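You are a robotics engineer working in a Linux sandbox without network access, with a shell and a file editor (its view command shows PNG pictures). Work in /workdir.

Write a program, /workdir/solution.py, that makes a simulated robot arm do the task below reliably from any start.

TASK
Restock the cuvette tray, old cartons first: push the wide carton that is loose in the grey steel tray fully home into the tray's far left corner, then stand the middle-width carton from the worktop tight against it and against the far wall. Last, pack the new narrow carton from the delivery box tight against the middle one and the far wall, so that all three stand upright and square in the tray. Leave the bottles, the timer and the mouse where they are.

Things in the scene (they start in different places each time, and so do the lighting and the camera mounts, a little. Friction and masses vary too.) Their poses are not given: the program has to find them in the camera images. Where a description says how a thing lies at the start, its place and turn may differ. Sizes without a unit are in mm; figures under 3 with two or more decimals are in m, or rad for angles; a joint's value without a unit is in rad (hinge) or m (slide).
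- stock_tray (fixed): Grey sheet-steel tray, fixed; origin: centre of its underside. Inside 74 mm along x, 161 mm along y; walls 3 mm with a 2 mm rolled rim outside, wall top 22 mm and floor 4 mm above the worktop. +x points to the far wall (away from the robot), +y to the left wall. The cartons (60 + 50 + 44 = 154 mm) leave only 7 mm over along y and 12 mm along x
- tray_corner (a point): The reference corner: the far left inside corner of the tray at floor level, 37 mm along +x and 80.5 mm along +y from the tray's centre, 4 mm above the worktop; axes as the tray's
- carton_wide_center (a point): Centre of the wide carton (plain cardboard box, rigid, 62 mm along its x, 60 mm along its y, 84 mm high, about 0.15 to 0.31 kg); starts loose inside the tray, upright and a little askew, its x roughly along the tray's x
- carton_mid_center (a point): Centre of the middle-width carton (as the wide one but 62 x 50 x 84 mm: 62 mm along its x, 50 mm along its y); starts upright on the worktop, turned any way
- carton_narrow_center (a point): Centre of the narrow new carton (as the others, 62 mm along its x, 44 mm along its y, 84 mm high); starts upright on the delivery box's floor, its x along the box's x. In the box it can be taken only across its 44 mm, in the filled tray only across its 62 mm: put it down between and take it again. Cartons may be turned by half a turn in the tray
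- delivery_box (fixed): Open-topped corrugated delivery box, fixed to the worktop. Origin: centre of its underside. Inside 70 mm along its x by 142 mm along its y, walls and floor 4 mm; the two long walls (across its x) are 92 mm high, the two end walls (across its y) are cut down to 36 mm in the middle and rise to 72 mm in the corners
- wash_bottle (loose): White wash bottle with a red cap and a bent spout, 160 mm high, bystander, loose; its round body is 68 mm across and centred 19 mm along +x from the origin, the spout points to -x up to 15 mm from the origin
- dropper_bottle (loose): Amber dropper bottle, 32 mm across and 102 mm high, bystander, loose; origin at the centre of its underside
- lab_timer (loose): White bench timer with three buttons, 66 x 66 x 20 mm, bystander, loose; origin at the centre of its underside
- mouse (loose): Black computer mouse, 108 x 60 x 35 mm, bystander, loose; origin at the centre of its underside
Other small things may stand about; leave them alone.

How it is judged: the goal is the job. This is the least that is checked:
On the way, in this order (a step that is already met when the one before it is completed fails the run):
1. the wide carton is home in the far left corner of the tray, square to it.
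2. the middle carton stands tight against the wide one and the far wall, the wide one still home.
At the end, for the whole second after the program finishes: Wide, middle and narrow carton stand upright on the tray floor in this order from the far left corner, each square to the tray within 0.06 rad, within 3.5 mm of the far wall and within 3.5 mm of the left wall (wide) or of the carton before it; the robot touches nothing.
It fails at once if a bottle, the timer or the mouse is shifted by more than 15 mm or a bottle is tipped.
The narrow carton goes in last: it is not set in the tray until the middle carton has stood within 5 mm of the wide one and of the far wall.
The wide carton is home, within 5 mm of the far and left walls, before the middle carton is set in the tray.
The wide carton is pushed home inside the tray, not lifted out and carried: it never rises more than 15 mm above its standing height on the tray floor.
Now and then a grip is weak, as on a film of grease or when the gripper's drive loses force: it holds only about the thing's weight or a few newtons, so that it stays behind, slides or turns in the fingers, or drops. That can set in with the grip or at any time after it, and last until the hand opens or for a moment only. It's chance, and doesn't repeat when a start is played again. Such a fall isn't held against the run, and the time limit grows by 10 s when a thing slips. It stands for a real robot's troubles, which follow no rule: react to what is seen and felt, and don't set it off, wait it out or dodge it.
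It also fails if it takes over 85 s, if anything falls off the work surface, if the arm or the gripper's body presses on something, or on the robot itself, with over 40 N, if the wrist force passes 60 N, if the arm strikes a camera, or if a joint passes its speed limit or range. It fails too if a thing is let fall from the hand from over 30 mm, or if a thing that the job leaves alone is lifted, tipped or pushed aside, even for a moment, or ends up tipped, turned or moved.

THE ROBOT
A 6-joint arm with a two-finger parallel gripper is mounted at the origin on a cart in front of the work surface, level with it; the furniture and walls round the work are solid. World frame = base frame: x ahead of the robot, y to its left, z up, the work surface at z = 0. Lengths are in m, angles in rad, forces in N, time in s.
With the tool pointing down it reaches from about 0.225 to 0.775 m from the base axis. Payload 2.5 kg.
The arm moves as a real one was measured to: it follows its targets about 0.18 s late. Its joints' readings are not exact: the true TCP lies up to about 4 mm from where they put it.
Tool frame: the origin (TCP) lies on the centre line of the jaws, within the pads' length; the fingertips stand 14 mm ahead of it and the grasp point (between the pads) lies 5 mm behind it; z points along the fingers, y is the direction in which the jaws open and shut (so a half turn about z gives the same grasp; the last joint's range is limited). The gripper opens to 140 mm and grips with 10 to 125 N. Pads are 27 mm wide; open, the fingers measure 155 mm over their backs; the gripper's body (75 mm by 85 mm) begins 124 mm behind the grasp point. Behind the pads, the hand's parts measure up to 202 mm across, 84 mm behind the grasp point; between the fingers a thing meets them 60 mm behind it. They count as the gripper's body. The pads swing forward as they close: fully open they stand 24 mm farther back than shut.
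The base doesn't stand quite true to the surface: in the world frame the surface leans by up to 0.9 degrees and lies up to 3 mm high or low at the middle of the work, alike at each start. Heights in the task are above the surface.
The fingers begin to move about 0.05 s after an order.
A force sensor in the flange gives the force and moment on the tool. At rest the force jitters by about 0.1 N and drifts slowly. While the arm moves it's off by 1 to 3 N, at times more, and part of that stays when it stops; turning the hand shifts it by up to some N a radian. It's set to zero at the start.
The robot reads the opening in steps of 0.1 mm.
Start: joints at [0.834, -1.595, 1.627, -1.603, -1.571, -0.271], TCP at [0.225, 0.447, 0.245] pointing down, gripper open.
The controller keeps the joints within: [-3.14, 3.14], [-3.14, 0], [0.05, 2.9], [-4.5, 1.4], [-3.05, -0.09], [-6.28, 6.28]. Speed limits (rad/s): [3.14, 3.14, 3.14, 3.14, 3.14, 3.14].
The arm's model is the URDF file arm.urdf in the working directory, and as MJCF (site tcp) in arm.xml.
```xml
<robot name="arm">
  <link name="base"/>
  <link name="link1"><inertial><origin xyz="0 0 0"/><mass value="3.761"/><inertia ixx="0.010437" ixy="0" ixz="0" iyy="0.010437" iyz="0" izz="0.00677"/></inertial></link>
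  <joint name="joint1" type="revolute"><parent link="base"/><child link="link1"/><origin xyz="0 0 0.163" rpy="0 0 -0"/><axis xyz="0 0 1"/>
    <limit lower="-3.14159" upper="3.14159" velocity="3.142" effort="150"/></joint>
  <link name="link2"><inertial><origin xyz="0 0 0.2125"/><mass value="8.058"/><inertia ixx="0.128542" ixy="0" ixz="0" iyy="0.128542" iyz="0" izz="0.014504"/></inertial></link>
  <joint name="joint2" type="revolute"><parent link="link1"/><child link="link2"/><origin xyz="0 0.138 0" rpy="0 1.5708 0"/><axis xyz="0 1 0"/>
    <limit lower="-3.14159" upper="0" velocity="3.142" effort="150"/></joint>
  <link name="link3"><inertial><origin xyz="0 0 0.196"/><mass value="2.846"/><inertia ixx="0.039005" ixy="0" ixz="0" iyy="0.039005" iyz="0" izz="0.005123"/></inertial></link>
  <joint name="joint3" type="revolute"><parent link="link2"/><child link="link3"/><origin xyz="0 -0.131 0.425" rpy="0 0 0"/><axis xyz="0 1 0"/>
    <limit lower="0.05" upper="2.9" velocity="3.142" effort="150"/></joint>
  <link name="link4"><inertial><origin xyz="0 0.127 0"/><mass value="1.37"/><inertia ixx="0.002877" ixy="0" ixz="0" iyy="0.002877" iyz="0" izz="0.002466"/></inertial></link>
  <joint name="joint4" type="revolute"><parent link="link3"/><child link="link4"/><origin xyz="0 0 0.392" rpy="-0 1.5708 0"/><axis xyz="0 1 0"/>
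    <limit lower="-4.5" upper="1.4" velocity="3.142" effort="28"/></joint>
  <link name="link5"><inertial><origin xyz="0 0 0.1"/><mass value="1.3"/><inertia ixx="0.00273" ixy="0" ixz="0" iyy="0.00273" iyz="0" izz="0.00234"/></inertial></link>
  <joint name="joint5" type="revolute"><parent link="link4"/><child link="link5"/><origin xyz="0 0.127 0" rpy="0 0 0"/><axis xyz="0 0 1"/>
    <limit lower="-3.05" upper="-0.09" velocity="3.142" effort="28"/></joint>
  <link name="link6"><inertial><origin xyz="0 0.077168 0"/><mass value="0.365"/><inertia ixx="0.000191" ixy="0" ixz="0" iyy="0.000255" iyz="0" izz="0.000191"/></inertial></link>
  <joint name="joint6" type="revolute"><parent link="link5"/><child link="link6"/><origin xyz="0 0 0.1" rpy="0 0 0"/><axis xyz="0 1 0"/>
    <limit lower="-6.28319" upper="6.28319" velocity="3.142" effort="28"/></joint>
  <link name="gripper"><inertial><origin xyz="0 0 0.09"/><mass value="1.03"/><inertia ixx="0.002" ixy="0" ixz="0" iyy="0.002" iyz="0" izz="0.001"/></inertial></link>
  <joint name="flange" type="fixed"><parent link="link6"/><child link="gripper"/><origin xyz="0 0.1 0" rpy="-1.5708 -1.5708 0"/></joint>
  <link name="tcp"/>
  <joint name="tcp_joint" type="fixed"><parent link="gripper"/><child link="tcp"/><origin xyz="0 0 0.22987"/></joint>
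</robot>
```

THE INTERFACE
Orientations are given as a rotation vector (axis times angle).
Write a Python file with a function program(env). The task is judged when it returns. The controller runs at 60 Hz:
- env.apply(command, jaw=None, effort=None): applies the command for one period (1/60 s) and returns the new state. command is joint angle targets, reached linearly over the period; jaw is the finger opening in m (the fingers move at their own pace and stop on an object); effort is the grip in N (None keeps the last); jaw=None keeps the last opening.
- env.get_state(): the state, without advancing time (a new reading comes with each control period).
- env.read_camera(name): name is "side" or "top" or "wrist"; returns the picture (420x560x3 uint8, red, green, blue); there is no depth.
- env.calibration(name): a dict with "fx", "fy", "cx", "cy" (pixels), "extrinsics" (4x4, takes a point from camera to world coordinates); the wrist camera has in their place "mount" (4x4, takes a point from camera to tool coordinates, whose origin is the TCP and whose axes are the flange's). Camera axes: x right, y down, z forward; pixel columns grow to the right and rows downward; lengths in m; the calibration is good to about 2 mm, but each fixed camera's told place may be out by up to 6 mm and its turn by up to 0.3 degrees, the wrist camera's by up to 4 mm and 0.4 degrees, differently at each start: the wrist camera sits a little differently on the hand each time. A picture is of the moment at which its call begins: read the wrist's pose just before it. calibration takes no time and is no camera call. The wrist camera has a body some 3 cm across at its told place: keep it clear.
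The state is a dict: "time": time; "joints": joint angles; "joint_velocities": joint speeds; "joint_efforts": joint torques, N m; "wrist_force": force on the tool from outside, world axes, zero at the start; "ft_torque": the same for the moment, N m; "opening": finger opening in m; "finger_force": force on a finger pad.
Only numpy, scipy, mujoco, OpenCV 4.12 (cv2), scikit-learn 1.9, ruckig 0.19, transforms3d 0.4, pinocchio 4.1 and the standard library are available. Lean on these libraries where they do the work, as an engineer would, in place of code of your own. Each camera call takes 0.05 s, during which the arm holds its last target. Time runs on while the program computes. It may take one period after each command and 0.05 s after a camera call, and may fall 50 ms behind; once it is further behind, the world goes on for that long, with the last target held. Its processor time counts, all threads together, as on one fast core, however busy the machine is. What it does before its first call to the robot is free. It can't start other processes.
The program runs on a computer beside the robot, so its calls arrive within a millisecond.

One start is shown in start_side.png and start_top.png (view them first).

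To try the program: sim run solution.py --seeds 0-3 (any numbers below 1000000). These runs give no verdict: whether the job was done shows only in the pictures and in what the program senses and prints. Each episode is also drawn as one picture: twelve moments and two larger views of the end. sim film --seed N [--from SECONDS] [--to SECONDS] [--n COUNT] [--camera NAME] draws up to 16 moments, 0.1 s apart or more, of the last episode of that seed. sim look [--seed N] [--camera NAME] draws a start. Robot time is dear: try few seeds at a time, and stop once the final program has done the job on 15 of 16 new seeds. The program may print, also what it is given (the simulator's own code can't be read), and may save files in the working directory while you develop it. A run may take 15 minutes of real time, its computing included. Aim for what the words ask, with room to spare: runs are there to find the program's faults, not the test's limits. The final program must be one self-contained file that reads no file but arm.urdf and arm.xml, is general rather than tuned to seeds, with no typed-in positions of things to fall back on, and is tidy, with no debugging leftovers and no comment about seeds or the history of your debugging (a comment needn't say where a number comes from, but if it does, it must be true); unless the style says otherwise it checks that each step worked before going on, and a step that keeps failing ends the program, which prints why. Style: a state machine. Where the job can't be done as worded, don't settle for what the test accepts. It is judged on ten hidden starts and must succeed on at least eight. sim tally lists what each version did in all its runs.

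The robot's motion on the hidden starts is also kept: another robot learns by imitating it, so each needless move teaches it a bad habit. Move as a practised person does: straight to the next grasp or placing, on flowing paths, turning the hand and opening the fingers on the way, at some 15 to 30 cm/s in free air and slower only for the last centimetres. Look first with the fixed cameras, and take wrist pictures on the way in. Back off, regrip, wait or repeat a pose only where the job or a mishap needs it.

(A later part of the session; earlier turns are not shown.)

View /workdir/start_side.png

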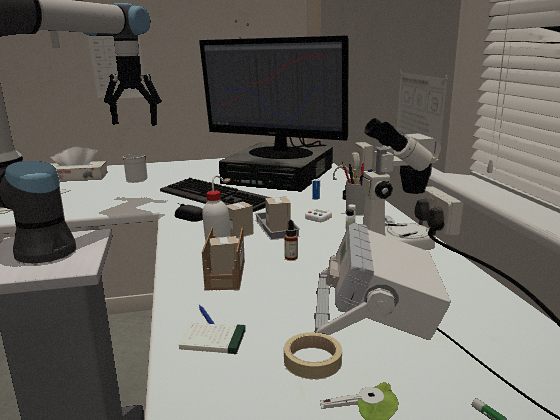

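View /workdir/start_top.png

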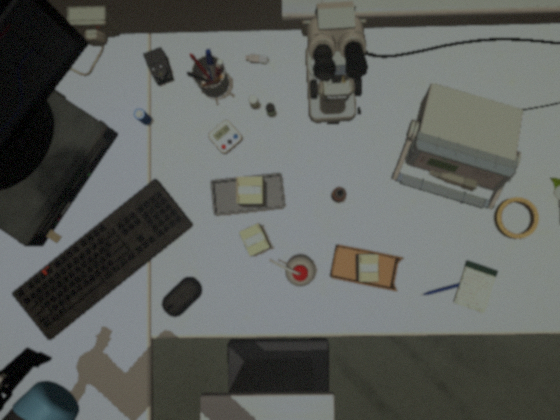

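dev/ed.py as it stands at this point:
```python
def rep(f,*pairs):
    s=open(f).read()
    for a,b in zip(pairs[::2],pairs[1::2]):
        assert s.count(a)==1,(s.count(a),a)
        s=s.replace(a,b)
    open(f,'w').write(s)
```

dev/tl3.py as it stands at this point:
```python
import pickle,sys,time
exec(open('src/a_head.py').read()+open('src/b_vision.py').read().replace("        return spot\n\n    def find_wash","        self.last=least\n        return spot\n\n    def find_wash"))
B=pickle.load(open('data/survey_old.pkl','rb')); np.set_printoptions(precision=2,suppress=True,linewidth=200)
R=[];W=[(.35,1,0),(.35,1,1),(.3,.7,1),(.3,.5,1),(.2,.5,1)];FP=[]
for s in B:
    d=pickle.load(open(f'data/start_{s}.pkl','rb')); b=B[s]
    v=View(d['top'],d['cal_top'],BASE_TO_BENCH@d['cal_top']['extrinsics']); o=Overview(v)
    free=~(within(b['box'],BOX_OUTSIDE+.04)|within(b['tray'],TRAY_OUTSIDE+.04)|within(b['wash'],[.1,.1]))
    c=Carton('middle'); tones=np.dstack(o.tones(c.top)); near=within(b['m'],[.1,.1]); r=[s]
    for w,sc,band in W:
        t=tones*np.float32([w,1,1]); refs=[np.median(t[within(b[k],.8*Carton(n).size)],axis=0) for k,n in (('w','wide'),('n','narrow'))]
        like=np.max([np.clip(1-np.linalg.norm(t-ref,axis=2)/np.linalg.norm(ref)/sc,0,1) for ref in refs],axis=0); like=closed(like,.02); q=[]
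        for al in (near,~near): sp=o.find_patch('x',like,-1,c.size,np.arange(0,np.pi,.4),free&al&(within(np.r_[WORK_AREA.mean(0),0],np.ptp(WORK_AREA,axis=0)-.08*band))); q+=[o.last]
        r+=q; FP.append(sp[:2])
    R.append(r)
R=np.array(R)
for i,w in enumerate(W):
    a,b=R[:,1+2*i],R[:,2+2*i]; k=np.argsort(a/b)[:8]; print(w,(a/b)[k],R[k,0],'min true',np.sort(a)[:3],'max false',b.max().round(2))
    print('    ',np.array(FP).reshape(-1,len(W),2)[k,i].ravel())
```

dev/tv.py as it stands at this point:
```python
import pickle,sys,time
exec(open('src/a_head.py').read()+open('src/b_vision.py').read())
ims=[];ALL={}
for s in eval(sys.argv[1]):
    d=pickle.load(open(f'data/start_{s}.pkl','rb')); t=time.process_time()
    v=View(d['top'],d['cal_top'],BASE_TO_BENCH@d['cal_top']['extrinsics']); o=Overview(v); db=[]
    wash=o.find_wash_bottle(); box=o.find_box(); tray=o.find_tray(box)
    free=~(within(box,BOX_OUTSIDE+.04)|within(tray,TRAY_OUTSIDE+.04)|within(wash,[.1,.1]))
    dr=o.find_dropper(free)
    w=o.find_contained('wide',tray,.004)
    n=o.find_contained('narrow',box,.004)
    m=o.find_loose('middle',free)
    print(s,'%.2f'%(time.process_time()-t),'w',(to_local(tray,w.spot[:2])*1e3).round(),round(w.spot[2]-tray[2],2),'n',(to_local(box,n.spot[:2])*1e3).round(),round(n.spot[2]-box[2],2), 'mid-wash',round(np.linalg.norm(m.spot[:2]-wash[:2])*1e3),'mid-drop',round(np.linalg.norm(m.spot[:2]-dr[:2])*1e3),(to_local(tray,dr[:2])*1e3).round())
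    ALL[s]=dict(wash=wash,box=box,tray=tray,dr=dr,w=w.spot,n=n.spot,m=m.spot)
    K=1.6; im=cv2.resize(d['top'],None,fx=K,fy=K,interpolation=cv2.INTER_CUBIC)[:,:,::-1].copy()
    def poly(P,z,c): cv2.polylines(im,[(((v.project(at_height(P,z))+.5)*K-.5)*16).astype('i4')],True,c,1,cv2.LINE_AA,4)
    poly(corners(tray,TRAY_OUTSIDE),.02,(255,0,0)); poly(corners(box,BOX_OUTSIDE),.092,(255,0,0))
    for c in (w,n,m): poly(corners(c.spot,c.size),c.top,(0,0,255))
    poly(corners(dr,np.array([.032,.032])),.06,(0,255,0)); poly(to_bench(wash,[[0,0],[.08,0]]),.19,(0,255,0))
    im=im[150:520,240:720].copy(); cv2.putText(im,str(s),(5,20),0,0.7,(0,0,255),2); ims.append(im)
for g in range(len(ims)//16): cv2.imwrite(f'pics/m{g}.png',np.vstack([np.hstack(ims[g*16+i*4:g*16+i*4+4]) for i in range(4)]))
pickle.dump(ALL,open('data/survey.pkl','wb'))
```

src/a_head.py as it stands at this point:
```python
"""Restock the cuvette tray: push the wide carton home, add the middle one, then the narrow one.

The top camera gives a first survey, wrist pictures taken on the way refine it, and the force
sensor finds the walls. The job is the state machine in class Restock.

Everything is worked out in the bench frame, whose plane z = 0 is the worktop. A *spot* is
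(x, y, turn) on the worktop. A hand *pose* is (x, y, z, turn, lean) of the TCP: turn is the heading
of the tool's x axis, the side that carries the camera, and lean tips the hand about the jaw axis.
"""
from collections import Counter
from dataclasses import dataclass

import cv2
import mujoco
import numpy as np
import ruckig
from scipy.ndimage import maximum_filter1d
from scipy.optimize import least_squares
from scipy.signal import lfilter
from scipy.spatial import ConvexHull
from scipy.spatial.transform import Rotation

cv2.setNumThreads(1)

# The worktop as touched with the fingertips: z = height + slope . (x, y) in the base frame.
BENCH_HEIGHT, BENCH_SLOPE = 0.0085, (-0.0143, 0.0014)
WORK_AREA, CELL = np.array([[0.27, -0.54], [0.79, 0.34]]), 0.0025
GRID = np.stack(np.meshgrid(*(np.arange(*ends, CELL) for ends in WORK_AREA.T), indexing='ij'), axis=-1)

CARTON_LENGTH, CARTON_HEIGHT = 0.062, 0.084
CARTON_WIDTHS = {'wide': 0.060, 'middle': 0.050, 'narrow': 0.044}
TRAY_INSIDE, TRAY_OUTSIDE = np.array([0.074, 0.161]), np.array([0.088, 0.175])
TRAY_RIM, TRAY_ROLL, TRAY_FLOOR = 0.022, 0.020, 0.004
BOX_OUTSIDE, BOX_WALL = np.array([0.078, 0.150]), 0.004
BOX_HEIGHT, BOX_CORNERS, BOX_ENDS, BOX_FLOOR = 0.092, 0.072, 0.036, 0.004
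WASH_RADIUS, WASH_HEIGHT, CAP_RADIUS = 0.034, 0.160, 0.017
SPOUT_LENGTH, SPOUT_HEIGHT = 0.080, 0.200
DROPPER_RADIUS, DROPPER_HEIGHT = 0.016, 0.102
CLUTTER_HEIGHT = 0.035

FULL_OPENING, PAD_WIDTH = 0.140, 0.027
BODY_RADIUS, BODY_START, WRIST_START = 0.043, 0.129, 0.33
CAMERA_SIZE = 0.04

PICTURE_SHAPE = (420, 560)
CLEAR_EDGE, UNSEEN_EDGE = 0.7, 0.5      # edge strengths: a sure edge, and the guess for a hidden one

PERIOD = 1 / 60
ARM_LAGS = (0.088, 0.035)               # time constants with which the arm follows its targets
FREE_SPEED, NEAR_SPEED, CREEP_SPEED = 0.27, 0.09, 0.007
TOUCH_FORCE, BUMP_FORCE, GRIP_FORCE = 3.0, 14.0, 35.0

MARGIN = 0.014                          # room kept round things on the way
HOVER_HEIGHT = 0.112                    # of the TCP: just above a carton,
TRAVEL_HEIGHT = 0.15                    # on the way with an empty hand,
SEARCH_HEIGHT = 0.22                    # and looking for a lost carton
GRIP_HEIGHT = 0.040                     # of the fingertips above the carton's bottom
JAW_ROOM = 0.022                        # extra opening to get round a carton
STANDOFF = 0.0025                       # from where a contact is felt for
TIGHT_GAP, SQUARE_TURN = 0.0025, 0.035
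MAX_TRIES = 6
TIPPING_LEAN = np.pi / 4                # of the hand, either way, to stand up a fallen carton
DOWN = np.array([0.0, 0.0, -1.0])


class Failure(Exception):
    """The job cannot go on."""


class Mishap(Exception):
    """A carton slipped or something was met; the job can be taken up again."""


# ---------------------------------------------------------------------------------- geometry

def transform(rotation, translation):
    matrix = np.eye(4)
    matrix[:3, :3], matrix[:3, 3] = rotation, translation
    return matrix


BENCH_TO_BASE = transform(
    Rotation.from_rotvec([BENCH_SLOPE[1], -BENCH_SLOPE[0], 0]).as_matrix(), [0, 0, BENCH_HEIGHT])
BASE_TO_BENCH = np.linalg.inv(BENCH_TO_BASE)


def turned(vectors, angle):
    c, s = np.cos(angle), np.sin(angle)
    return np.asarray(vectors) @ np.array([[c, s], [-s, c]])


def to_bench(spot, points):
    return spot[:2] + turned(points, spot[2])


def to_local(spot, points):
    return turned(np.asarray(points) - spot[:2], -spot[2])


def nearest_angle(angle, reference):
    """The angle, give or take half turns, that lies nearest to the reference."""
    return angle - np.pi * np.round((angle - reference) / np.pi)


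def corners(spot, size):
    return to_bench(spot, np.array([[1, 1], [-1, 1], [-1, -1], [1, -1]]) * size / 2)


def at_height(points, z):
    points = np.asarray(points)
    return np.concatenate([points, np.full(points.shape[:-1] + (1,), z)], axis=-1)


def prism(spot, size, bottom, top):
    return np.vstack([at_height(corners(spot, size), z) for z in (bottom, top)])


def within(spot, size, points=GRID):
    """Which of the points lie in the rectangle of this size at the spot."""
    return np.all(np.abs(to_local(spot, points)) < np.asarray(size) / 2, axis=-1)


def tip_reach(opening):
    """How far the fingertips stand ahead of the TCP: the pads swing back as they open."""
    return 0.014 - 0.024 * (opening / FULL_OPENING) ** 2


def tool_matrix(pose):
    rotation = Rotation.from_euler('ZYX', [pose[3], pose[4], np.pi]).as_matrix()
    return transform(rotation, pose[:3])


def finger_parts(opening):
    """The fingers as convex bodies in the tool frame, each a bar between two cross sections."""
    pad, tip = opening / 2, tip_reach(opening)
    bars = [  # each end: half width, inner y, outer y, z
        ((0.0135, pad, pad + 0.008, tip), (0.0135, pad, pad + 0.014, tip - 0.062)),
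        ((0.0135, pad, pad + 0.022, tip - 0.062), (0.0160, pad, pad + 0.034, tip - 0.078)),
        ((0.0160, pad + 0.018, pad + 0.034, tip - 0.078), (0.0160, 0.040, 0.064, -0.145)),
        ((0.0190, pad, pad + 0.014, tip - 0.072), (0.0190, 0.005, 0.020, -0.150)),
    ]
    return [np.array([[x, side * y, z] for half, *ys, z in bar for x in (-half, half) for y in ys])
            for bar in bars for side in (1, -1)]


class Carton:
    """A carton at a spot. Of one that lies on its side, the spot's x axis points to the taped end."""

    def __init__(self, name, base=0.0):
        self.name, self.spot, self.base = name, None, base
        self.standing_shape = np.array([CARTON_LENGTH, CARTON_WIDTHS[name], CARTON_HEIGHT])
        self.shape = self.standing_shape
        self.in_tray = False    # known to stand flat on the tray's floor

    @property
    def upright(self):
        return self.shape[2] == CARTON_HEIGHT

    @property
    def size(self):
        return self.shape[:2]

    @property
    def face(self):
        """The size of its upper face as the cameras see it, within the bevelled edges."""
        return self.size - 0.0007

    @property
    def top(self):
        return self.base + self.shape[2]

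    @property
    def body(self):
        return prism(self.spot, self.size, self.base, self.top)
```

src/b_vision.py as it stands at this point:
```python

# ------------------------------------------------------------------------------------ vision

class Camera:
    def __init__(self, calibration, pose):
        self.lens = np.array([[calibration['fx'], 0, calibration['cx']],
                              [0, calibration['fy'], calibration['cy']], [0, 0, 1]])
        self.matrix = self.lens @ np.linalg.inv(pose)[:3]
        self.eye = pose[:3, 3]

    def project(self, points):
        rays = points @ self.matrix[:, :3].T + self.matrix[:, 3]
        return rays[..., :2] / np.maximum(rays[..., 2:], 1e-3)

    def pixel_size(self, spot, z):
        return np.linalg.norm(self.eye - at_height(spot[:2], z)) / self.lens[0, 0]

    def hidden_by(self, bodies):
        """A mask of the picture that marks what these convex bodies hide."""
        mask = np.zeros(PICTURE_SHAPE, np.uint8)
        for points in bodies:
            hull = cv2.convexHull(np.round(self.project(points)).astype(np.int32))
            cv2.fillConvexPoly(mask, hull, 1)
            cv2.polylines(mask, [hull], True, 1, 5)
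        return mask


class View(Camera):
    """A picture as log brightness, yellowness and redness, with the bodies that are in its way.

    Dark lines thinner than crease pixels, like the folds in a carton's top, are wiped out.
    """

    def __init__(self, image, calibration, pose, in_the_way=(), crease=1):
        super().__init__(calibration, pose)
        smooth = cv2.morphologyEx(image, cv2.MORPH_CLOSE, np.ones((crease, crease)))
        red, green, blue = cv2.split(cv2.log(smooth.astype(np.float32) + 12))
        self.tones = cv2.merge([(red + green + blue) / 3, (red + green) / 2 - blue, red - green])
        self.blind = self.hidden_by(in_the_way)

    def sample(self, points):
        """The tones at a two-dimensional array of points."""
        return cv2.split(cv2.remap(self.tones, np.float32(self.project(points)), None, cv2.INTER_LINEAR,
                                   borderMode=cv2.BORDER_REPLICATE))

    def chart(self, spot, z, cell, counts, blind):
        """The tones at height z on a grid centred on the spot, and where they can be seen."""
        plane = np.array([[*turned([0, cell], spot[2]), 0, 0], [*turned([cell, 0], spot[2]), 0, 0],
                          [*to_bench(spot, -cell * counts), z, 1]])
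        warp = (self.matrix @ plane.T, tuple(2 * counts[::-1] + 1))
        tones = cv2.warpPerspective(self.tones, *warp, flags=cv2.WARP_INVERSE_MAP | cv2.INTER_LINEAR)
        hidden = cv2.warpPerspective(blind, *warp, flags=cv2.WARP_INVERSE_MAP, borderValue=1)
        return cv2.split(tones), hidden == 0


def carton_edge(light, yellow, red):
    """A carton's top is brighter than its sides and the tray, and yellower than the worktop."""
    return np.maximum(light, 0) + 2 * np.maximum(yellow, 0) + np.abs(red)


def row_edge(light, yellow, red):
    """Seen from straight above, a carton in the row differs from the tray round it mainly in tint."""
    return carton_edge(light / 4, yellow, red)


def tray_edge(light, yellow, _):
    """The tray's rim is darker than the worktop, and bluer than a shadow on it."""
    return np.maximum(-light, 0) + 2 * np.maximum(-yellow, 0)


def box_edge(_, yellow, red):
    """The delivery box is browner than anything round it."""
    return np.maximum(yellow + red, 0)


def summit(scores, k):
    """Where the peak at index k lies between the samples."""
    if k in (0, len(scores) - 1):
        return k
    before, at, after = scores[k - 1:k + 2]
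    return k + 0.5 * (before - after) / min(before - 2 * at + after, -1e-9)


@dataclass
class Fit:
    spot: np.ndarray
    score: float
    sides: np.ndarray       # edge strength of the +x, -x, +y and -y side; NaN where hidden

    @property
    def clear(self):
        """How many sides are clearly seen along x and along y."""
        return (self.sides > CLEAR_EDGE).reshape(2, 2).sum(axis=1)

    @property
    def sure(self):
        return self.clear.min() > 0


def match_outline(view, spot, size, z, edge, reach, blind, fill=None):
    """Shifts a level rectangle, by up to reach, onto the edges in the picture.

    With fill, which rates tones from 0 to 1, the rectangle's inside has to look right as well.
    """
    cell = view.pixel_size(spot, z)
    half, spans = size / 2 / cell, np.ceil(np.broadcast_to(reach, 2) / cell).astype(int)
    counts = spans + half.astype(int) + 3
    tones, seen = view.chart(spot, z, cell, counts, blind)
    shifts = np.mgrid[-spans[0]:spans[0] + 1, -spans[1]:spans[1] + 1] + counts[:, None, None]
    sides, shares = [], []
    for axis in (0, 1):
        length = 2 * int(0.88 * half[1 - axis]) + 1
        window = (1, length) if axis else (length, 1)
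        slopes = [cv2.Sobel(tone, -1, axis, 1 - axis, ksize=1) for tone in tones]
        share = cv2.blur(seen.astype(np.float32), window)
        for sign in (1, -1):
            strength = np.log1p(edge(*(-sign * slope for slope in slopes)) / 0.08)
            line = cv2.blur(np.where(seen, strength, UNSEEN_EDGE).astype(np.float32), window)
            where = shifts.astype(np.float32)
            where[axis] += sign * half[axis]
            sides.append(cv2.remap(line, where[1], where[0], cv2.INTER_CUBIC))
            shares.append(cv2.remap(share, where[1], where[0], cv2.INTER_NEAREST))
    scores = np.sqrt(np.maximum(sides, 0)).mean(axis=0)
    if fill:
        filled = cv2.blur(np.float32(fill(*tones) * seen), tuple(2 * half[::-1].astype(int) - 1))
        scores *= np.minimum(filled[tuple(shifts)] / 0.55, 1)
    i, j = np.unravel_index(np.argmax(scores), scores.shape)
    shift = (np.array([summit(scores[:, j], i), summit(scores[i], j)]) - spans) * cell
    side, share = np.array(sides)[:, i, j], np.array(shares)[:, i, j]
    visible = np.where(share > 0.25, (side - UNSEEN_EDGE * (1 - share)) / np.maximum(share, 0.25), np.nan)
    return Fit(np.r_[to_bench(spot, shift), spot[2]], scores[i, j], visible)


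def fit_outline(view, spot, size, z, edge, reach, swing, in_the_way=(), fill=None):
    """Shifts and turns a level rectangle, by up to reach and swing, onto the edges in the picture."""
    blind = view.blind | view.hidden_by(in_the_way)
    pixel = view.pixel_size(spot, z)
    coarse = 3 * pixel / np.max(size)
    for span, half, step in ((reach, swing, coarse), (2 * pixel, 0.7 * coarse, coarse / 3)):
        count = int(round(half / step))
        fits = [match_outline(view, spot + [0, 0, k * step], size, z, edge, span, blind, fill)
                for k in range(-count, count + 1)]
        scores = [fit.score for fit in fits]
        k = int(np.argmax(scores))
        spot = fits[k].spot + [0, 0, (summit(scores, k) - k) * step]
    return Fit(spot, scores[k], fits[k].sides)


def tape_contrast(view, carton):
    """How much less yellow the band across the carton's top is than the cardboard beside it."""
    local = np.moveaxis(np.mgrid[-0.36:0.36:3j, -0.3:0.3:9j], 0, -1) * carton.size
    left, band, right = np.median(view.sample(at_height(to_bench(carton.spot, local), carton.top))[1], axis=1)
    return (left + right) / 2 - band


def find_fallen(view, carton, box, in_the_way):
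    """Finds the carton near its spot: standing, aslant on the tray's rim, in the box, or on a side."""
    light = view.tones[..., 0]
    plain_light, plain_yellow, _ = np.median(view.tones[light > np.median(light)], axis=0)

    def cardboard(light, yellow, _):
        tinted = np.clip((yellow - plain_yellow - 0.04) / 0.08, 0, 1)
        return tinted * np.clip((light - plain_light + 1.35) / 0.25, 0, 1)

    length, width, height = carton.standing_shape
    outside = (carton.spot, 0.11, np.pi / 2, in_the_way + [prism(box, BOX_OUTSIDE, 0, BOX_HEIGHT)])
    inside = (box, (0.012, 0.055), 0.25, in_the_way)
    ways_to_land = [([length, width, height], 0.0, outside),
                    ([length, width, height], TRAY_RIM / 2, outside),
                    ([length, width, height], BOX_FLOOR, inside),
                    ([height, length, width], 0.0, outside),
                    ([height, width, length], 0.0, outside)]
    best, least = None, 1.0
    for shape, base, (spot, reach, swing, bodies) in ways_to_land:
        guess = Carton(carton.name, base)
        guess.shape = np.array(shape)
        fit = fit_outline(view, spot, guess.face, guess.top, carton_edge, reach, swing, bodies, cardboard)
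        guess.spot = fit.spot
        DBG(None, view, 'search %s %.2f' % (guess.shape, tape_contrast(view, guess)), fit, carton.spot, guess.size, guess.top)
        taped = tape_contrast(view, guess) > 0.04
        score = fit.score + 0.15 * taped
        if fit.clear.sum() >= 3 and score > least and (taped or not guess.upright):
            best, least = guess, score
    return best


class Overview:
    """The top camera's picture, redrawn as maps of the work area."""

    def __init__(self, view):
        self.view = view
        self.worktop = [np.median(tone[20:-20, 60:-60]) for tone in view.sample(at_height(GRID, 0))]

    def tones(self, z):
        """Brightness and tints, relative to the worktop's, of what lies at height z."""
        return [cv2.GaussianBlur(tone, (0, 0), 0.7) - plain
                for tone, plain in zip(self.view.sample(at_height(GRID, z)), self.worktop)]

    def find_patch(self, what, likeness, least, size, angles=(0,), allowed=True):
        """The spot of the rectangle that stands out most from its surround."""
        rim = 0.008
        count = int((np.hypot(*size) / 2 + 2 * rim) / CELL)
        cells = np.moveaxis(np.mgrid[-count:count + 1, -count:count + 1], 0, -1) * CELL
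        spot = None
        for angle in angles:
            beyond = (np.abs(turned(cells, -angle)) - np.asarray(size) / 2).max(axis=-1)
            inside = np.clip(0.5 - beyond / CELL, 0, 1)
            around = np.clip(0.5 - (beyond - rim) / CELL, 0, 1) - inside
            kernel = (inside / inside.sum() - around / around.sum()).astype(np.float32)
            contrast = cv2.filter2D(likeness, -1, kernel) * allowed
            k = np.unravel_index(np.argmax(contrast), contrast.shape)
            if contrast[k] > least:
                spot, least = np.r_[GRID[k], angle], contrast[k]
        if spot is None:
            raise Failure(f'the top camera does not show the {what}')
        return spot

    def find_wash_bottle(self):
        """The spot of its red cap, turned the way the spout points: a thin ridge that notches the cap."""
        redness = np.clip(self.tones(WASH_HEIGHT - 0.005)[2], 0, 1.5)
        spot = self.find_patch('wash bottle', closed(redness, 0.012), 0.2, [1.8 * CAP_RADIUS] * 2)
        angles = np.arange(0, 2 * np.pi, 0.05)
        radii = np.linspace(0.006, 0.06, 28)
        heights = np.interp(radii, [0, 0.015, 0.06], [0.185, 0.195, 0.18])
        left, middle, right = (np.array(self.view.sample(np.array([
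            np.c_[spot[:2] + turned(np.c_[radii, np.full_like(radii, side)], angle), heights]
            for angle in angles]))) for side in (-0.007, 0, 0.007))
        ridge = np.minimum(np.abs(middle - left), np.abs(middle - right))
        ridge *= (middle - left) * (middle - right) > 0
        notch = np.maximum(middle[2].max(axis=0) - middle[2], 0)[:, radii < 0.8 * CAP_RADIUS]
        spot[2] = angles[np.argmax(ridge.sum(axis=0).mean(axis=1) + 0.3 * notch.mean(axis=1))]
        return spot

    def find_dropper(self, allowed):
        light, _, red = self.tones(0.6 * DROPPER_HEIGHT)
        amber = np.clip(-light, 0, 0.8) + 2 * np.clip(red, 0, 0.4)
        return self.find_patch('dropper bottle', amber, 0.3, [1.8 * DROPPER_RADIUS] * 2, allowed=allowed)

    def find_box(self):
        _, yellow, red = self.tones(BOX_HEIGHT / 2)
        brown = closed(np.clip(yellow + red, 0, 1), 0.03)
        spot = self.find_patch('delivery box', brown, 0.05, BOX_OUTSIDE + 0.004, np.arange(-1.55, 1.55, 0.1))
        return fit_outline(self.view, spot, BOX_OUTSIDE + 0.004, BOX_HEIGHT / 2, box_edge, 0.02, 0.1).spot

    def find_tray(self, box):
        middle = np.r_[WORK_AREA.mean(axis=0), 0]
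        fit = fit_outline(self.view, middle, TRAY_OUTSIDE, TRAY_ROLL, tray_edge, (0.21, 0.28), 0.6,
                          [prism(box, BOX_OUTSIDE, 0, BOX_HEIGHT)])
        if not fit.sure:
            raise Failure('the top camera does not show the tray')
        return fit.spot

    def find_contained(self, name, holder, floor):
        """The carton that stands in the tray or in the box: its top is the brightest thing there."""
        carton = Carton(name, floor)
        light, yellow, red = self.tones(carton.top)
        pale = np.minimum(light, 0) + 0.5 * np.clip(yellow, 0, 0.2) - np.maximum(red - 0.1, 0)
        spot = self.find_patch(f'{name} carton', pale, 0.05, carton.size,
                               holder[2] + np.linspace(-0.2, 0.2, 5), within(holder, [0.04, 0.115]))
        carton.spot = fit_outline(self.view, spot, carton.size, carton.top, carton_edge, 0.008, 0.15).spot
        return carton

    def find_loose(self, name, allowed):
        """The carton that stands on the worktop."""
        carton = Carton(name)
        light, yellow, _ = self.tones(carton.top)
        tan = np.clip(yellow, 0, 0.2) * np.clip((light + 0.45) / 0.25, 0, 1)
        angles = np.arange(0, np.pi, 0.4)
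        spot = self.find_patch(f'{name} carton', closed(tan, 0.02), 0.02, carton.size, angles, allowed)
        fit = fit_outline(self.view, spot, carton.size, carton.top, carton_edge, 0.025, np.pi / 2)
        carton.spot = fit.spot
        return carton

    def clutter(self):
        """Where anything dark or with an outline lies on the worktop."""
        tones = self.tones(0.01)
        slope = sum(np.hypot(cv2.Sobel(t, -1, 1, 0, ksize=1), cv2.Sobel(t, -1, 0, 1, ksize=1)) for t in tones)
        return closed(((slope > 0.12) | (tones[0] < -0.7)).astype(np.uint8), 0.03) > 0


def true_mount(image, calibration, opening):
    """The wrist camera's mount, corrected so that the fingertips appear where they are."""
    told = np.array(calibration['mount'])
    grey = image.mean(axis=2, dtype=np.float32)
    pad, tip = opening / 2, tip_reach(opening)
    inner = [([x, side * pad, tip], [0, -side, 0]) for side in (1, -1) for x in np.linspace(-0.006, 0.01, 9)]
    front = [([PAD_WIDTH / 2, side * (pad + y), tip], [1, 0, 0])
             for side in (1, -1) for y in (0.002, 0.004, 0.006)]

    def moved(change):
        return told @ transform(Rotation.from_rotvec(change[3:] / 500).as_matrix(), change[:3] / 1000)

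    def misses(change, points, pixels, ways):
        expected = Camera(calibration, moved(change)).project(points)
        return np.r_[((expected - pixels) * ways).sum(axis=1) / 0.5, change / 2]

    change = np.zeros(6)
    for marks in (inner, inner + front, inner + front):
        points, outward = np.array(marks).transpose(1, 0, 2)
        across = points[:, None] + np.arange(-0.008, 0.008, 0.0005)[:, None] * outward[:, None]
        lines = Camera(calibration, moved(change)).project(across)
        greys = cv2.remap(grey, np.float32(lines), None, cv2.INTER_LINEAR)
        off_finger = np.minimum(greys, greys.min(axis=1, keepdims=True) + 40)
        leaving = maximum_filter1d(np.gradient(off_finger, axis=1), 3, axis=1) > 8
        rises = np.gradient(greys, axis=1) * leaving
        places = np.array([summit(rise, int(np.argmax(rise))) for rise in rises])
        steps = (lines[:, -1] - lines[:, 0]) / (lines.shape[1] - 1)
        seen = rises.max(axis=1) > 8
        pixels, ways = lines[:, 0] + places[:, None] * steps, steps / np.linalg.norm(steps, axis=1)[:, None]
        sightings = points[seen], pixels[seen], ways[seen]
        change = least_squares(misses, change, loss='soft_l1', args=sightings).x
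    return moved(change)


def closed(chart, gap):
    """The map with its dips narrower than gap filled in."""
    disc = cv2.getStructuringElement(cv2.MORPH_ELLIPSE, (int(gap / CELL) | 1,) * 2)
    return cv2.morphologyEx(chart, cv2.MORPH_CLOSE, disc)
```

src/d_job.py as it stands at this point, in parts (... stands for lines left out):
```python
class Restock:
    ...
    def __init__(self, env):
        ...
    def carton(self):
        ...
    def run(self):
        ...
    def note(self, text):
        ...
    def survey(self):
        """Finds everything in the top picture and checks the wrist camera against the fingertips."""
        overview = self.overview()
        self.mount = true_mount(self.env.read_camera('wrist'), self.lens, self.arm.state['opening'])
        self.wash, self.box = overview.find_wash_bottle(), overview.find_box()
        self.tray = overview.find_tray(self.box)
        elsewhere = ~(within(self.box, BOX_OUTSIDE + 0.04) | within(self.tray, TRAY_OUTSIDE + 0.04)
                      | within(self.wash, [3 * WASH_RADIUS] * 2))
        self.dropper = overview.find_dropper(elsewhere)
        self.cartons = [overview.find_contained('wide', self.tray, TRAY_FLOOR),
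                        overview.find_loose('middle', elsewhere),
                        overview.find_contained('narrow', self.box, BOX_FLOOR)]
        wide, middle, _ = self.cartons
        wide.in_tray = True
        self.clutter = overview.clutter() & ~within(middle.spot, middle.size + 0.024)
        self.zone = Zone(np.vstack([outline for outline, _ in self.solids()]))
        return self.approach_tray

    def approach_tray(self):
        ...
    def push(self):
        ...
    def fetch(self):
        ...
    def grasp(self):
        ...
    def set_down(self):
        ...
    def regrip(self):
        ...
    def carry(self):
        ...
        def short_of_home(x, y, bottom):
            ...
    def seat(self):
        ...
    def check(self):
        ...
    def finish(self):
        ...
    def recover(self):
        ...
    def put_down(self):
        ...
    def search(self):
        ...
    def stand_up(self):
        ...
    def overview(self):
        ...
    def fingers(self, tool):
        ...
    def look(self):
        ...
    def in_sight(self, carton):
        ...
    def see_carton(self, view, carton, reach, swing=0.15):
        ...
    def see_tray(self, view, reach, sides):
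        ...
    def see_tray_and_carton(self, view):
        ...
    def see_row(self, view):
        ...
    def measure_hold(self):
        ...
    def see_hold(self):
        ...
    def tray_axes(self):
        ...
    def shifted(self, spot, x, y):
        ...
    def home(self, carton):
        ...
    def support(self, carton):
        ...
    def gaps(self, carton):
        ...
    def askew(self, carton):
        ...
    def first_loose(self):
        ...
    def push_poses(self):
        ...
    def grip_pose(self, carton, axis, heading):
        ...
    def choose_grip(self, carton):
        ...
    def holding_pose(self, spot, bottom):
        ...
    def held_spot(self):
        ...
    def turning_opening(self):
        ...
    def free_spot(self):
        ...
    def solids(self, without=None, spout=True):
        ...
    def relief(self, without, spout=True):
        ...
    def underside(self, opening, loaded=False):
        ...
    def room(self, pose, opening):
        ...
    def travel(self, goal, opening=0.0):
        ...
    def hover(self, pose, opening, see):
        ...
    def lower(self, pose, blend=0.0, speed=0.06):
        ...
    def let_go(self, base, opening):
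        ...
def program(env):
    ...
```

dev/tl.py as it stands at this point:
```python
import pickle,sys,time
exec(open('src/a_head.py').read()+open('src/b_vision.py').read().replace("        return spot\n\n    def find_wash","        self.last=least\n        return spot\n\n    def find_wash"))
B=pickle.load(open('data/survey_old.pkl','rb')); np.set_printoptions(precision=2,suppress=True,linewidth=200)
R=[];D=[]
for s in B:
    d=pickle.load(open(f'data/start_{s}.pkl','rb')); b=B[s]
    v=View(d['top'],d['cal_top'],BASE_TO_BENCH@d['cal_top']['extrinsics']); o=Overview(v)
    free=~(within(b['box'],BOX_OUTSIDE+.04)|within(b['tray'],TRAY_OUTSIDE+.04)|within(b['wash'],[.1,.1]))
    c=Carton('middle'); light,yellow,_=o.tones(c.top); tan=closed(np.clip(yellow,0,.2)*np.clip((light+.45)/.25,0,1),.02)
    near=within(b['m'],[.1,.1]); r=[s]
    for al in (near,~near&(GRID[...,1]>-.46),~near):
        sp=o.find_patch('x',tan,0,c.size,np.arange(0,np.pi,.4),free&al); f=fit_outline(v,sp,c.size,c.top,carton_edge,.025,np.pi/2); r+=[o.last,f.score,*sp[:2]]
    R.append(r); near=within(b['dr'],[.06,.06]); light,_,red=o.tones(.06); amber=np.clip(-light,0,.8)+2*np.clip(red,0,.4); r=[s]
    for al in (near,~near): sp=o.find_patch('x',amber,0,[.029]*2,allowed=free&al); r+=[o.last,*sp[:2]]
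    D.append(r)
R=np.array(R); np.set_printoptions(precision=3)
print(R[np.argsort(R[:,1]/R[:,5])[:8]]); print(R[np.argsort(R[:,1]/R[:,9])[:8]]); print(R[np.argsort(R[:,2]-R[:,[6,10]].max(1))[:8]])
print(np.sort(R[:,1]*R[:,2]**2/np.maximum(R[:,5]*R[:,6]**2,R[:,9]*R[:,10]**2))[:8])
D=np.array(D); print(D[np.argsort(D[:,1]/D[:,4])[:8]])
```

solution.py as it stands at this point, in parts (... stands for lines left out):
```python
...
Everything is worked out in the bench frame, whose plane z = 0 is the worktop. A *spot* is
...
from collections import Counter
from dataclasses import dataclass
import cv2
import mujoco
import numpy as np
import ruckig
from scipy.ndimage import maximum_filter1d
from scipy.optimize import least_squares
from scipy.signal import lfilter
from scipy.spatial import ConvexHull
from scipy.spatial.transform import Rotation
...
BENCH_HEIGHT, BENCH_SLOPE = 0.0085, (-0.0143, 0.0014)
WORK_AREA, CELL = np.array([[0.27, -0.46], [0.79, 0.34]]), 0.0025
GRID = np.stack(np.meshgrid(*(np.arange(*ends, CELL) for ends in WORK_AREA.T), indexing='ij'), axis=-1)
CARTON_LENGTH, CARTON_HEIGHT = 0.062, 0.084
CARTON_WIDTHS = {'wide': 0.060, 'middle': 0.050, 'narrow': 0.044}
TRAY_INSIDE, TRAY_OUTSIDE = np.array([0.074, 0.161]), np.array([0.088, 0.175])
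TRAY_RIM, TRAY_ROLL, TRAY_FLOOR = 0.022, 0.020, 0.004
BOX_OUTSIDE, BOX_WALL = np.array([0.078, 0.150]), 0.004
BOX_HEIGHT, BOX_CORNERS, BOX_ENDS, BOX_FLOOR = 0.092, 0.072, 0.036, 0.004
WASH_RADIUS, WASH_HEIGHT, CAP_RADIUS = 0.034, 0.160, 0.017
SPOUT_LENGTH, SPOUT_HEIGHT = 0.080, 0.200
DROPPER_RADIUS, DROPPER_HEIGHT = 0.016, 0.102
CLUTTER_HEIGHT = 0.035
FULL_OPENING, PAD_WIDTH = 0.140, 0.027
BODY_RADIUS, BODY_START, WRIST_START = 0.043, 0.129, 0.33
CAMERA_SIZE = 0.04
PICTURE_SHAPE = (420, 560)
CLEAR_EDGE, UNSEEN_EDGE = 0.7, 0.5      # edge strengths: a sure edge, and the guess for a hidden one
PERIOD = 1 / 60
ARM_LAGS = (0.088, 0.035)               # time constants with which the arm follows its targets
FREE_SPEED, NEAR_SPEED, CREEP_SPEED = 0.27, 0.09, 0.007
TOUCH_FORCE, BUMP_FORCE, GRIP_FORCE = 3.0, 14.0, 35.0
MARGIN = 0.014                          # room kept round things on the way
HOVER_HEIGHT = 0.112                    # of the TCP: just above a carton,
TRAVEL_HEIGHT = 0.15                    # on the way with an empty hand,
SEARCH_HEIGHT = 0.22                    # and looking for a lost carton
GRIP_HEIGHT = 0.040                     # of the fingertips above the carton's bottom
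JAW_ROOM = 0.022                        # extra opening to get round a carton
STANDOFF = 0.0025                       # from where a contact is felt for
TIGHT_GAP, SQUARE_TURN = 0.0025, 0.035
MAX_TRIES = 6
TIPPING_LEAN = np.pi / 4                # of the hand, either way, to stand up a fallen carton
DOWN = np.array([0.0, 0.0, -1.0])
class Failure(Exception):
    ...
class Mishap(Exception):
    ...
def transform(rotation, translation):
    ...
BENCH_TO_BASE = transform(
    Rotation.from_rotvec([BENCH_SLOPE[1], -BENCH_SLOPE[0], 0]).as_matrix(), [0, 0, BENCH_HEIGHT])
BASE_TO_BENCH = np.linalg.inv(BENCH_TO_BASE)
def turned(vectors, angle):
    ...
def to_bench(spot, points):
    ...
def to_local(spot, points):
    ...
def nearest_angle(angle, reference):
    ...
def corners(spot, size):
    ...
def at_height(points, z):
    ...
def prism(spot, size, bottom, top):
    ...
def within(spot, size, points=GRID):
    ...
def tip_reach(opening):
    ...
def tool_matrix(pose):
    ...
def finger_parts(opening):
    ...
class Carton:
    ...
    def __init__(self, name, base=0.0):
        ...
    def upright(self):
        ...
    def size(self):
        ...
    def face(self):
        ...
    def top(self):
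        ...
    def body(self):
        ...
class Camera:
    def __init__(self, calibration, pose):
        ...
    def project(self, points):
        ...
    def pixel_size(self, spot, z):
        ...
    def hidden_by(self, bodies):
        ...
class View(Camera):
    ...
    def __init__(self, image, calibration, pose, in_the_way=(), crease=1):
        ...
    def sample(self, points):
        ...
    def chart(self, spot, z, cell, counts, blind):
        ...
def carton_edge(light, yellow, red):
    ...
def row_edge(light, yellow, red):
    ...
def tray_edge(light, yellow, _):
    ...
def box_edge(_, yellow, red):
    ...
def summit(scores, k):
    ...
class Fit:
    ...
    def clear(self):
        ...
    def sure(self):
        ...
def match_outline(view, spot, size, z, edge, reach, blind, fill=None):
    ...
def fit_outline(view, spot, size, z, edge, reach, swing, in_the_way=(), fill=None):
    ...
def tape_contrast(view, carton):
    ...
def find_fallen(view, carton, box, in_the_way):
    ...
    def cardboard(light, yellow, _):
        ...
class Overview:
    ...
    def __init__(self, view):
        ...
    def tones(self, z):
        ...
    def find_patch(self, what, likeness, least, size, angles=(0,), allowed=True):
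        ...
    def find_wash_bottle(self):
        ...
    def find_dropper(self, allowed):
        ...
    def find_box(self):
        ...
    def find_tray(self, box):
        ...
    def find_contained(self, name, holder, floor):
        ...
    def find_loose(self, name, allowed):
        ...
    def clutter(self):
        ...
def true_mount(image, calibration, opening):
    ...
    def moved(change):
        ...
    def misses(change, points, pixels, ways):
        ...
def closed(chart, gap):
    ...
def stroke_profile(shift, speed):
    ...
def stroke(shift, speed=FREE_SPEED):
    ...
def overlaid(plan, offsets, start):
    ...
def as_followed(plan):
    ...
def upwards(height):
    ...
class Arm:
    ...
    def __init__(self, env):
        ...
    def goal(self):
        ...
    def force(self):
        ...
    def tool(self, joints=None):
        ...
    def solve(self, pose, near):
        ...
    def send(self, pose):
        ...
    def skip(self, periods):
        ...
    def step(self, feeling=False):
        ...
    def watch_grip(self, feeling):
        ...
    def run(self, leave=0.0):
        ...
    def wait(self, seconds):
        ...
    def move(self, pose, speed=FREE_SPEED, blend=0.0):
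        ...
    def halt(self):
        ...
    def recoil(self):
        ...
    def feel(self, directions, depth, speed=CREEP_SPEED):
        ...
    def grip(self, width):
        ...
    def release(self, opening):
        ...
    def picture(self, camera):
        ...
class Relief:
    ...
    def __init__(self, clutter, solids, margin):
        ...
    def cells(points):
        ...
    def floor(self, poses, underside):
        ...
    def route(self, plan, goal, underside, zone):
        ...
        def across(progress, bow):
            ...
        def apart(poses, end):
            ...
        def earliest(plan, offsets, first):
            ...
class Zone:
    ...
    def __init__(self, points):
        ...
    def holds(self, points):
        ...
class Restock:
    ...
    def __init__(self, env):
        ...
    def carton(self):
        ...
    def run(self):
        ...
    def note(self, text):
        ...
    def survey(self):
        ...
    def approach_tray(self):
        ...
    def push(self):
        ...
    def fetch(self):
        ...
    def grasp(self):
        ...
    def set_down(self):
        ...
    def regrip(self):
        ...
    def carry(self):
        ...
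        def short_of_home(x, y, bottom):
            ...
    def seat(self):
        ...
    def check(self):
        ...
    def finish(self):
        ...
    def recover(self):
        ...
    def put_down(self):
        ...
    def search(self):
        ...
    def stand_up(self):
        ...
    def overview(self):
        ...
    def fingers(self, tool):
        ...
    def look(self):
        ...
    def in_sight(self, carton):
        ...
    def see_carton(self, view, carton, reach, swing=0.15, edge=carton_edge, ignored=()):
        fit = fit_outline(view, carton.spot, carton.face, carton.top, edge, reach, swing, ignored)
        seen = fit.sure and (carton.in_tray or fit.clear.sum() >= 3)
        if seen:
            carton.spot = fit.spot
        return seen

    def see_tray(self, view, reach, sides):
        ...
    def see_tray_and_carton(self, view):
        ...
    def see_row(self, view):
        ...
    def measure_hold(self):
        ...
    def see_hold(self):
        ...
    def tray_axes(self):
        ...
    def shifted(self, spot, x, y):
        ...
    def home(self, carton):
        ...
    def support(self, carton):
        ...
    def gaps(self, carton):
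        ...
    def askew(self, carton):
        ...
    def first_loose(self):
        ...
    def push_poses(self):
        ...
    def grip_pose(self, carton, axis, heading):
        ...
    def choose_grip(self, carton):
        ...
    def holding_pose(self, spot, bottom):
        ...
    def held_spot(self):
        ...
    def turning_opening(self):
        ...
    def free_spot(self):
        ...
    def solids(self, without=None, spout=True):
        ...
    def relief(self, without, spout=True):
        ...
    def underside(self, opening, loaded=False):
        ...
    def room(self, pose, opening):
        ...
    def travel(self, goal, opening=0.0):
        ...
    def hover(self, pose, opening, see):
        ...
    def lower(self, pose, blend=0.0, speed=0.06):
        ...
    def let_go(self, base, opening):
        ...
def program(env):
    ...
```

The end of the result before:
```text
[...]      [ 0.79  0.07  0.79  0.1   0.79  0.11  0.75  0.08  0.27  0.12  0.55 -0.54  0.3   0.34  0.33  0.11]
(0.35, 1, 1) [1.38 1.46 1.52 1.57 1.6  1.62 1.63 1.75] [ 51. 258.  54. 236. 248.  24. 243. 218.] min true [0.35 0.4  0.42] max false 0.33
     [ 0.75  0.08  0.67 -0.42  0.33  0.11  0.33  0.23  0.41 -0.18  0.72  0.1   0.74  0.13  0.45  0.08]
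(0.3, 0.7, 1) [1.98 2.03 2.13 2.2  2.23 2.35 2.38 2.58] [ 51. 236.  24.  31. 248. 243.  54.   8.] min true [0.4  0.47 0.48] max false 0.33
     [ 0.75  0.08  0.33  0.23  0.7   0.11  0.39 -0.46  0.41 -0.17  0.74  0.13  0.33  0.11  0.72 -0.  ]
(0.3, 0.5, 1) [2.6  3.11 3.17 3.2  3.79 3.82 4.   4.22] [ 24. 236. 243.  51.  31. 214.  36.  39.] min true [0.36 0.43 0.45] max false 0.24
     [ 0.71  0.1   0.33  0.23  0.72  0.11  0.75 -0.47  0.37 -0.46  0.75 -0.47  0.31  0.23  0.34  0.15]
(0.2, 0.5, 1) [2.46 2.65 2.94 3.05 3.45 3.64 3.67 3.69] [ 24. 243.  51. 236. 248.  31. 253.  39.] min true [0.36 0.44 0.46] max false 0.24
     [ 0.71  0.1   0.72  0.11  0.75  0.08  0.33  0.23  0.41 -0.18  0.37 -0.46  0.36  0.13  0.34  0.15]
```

```bash
cd /workdir && python - <<'EOF'
s=open('dev/tl3.py').read()
s=s.replace("W=[(.35,1,0),(.35,1,1),(.3,.7,1),(.3,.5,1),(.2,.5,1)]","W=[(.3,.5,0),(.3,.5,1),(.3,.5,2),(.2,.5,2),(.2,.6,2)]")
s=s.replace("        like=np.max","        sh=band==2; band=min(band,1); rr=[(ref,np.linalg.norm(ref)) for ref in refs]; rr+=[(ref-[.55*w,0,0],n) for ref,n in rr]*sh\n        like=np.max")
s=s.replace("/np.linalg.norm(ref)/sc,0,1) for ref in refs]","/n/sc,0,1) for ref,n in rr]").replace("axis=0); like=closed(like,.02)","axis=0).astype('f4'); like=closed(like,.02)")
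s=s.replace("    for w,sc,band in W:","    if s in (258,205,257,234):\n        for k in 'wm': P=tones[within(b[k],.8*c.size)]; P=P[np.argsort(P[:,0])]; n=len(P); print(s,k,np.median(P[:n//5],0),np.median(P[n//2:n*3//4],0))\n    for w,sc,band in W:")
open('dev/tl3.py','w').write(s)
EOF
python dev/tl3.py
```

```text
205 w [-0.36  0.14  0.06] [-0.16  0.05  0.  ]
205 m [-0.07  0.16  0.07] [0.08 0.09 0.03]
234 w [-0.26  0.16  0.07] [-0.13  0.1   0.03]
234 m [-0.27  0.16  0.07] [-0.13  0.1   0.03]
257 w [-0.23  0.15  0.07] [-0.1   0.08  0.03]
257 m [-0.23  0.15  0.06] [-0.1   0.08  0.03]
258 w [-0.59  0.15  0.06] [-0.43  0.02  0.01]
258 m [-0.6   0.15  0.06] [-0.23  0.14  0.06]
(0.3, 0.5, 0) [1.54 2.49 2.53 2.6  2.6  2.74 3.11 3.15] [ 15.  51.  31. 203.  24. 252. 236. 214.] min true [0.36 0.43 0.45] max false 0.35
     [ 0.79  0.07  0.77 -0.4   0.79  0.11  0.55 -0.54  0.71  0.1   0.79  0.1   0.33  0.23  0.77 -0.41]
(0.3, 0.5, 1) [2.6  3.11 3.17 3.2  3.79 3.82 4.   4.22] [ 24. 236. 243.  51.  31. 214.  36.  39.] min true [0.36 0.43 0.45] max false 0.24
     [ 0.71  0.1   0.33  0.23  0.72  0.11  0.75 -0.47  0.37 -0.46  0.75 -0.47  0.31  0.23  0.34  0.15]
(0.3, 0.5, 2) [1.86 1.87 1.91 2.   2.01 2.02 2.11 2.21] [ 36.  46.  39.   7. 226. 251.  40.  62.] min true [0.36 0.42 0.44] max false 0.32
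     [ 0.67 -0.42  0.68 -0.42  0.68 -0.42  0.67 -0.42  0.68 -0.42  0.67 -0.42  0.66 -0.43  0.68 -0.41]
(0.2, 0.5, 2) [1.57 1.65 1.69 1.73 1.75 1.78 1.82 1.93] [ 46.  36.   7.  40.  39. 226. 251.  54.] min true [0.36 0.44 0.46] max false 0.36
     [ 0.68 -0.42  0.67 -0.42  0.67 -0.42  0.66 -0.43  0.68 -0.42  0.68 -0.42  0.67 -0.42  0.69 -0.42]
(0.2, 0.6, 2) [1.42 1.47 1.48 1.48 1.49 1.57 1.59 1.65] [ 46.   7.  36.  40.  51.  39. 226. 251.] min true [0.38 0.46 0.47] max false 0.39
     [ 0.68 -0.42  0.68 -0.42  0.67 -0.42  0.66 -0.43  0.67 -0.41  0.68 -0.42  0.68 -0.42  0.67 -0.42]
```

```bash
cd /workdir && python - <<'EOF'
import sys; sys.path.insert(0,'dev')
from ed import rep
rep('src/a_head.py',
"GRID = np.stack","WORK_MIDDLE, WORK_SIZE = np.r_[WORK_AREA.mean(axis=0), 0], np.ptp(WORK_AREA, axis=0)\nGRID = np.stack")
rep('src/b_vision.py',
"""        spot = None
        for angle in angles:
""","""        spot, allowed = None, allowed & within(WORK_MIDDLE, WORK_SIZE - min(size) - 3 * rim)
        for angle in angles:
""",
"""        middle = np.r_[WORK_AREA.mean(axis=0), 0]
        fit = fit_outline(self.view, middle, TRAY_OUTSIDE""","""        fit = fit_outline(self.view, WORK_MIDDLE, TRAY_OUTSIDE""",
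"""    def find_loose(self, name, allowed):
        \"\"\"The carton that stands on the worktop.\"\"\"
        carton = Carton(name)
        light, yellow, _ = self.tones(carton.top)
        tan = np.clip(yellow, 0, 0.2) * np.clip((light + 0.45) / 0.25, 0, 1)
        angles = np.arange(0, np.pi, 0.4)
        spot = self.find_patch(f'{name} carton', closed(tan, 0.02), 0.02, carton.size, angles, allowed)
""","""    def find_loose(self, name, others, allowed):
        \"\"\"The carton that stands on the worktop: its top has the tones of the others, lit or shaded.\"\"\"
        carton = Carton(name)
        tones = np.dstack(self.tones(carton.top)) * [0.3, 1, 1]
        samples = [np.median(tones[within(other.spot, 0.8 * other.size)], axis=0) for other in others]
        misses = [np.linalg.norm(tones - sample + [shade, 0, 0], axis=2) / np.linalg.norm(sample)
                  for sample in samples for shade in (0, 0.12)]
        alike = closed(np.float32(np.clip(1 - 2 * np.min(misses, axis=0), 0, 1)), 0.02)
        spot = self.find_patch(f'{name} carton', alike, 0.1, carton.size, np.arange(0, np.pi, 0.4), allowed)
""",
"""def tape_contrast(view, carton):
    \"\"\"How much less yellow the band across the carton's top is than the cardboard beside it.\"\"\"
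    local = np.moveaxis(np.mgrid[-0.36:0.36:3j, -0.3:0.3:9j], 0, -1) * carton.size
    left, band, right = np.median(view.sample(at_height(to_bench(carton.spot, local), carton.top))[1], axis=1)
    return (left + right) / 2 - band
""","""def shows_tape(view, carton, spot):
    \"\"\"Whether, with the carton at the spot, a band across its top is less yellow than the rest.\"\"\"
    local = np.moveaxis(np.mgrid[-0.36:0.36:3j, -0.3:0.3:9j], 0, -1) * carton.size
    left, band, right = np.median(view.sample(at_height(to_bench(spot, local), carton.top))[1], axis=1)
    return (left + right) / 2 - band > 0.04
""",
"'search %s %.2f' % (guess.shape, tape_contrast(view, guess))","'search %s %s' % (guess.shape, shows_tape(view, guess, fit.spot))",
"""        taped = tape_contrast(view, guess) > 0.04
        score = fit.score + 0.15 * taped
""","""        taped = shows_tape(view, guess, fit.spot)
        score = fit.score + TAPE_SCORE * taped
""",
"best, least = None, 1.0","best, least = None, CARTON_SCORE")
rep('src/a_head.py',
"""
PERIOD = 1 / 60""","""CARTON_SCORE, TAPE_SCORE = 1.12, 0.15   # the least score of a carton's outline, and what its tape adds

PERIOD = 1 / 60""")
rep('src/d_job.py',
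"""        self.cartons = [overview.find_contained('wide', self.tray, TRAY_FLOOR),
                        overview.find_loose('middle', elsewhere),
                        overview.find_contained('narrow', self.box, BOX_FLOOR)]
        wide, middle, _ = self.cartons
""","""        wide = overview.find_contained('wide', self.tray, TRAY_FLOOR)
        narrow = overview.find_contained('narrow', self.box, BOX_FLOOR)
        middle = overview.find_loose('middle', [wide, narrow], elsewhere)
        self.cartons = [wide, middle, narrow]
""",
"""        seen = fit.sure and (carton.in_tray or fit.clear.sum() >= 3)
""","""        seen = fit.sure and fit.score + TAPE_SCORE * shows_tape(view, carton, fit.spot) > CARTON_SCORE
""")
rep('dev/tv.py',"o.find_loose('middle',free)","o.find_loose('middle',[w,n],free)")
EOF
sed -n '/^PICTURE_SHAPE/,/^PERIOD/p' src/a_head.py
python dev/tv.py "[107]+list(range(64))+list(range(200,263))" >/dev/null; python - <<'EOF'
import pickle,numpy as np
A=pickle.load(open('data/survey.pkl','rb'));B=pickle.load(open('data/survey_old.pkl','rb')); np.set_printoptions(precision=3,suppress=True)
print(A[107])
for s in B:
    for k in B[s]:
        d=A[s][k]-B[s][k]; d[2]=(d[2]+np.pi/2)%np.pi-np.pi/2
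        if abs(d[:2]).max()>.003 or abs(d[2])>.06: print(s,k,d)
EOF
cat > dev/tmarg.py <<'EOF'
import pickle,sys,time,collections
src=open('src/a_head.py').read()+open('src/b_vision.py').read()
src=src.replace("            k = np.unravel_index(np.argmax(contrast)","            ALLC.append(contrast)\n            k = np.unravel_index(np.argmax(contrast)").replace("        if spot is None:\n","        C=np.max(ALLC,axis=0); ALLC.clear(); C2=C*~within(spot,[max(size)*2+.02]*2); MG[what].append((round(float(least/max(C2.max(),1e-6)),2),SEED,round(float(least),2),GRID[np.unravel_index(C2.argmax(),C.shape)].round(2).tolist()))\n        if spot is None:\n")
ALLC=[];MG=collections.defaultdict(list); exec(src); TS=[];BS=[]
for SEED in eval(sys.argv[1]):
    d=pickle.load(open(f'data/start_{SEED}.pkl','rb'))
    v=View(d['top'],d['cal_top'],BASE_TO_BENCH@d['cal_top']['extrinsics']); o=Overview(v)
    wash=o.find_wash_bottle(); box=o.find_box(); tray=o.find_tray(box)
    free=~(within(box,BOX_OUTSIDE+.04)|within(tray,TRAY_OUTSIDE+.04)|within(wash,[.1,.1]))
    dr=o.find_dropper(free); w=o.find_contained('wide',tray,.004); n=o.find_contained('narrow',box,.004); m=o.find_loose('middle',[w,n],free)
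for k,v in MG.items(): print(k,sorted(v)[:4],'min',min(x[2] for x in v))
EOF
python dev/tmarg.py "[107]+list(range(64))+list(range(200,263))"
```

```text
PICTURE_SHAPE = (420, 560)
CLEAR_EDGE, UNSEEN_EDGE = 0.7, 0.5      # edge strengths: a sure edge, and the guess for a hidden one
CARTON_SCORE, TAPE_SCORE = 1.12, 0.15   # the least score of a carton's outline, and what its tape adds

PERIOD = 1 / 60
{'wash': array([ 0.493, -0.115,  3.15 ]), 'box': array([ 0.496, -0.416,  0.737]), 'tray': array([ 0.626, -0.004, -0.093]), 'dr': array([ 0.655, -0.245,  0.   ]), 'w': array([ 0.622, -0.038, -0.024]), 'n': array([ 0.5  , -0.411,  0.909]), 'm': array([0.444, 0.105, 0.405])}
wash bottle [(3.79, 46, 0.63, [0.61, -0.17]), (4.13, 221, 0.46, [0.55, -0.38]), (4.13, 249, 0.53, [0.47, -0.39]), (4.17, 222, 0.47, [0.44, -0.31])] min 0.38
delivery box [(1.57, 214, 0.33, [0.55, -0.2]), (1.62, 42, 0.29, [0.65, -0.22]), (1.63, 20, 0.16, [0.71, -0.28]), (1.69, 5, 0.44, [0.59, 0.24])] min 0.16
dropper bottle [(1.37, 258, 0.5, [0.46, -0.48]), (1.43, 40, 0.63, [0.37, 0.13]), (1.64, 212, 0.51, [0.45, -0.47]), (1.7, 21, 0.56, [0.44, -0.51])] min 0.5
wide carton [(1.68, 31, 0.42, [0.63, -0.06]), (1.83, 201, 0.23, [0.62, -0.13]), (2.34, 107, 0.31, [0.62, 0.03]), (2.6, 62, 0.36, [0.59, -0.06])] min 0.18
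narrow carton [(8.11, 228, 0.47, [0.45, -0.24]), (82.66, 220, 0.42, [0.48, -0.33]), (311368.66, 15, 0.31, [0.27, -0.54]), (333885.72, 222, 0.33, [0.27, -0.54])] min 0.31
middle carton [(1.82, 251, 0.52, [0.66, -0.46]), (2.0, 40, 0.52, [0.65, -0.47]), (2.26, 226, 0.62, [0.68, -0.42]), (2.37, 51, 0.36, [0.64, -0.45])] min 0.36
```

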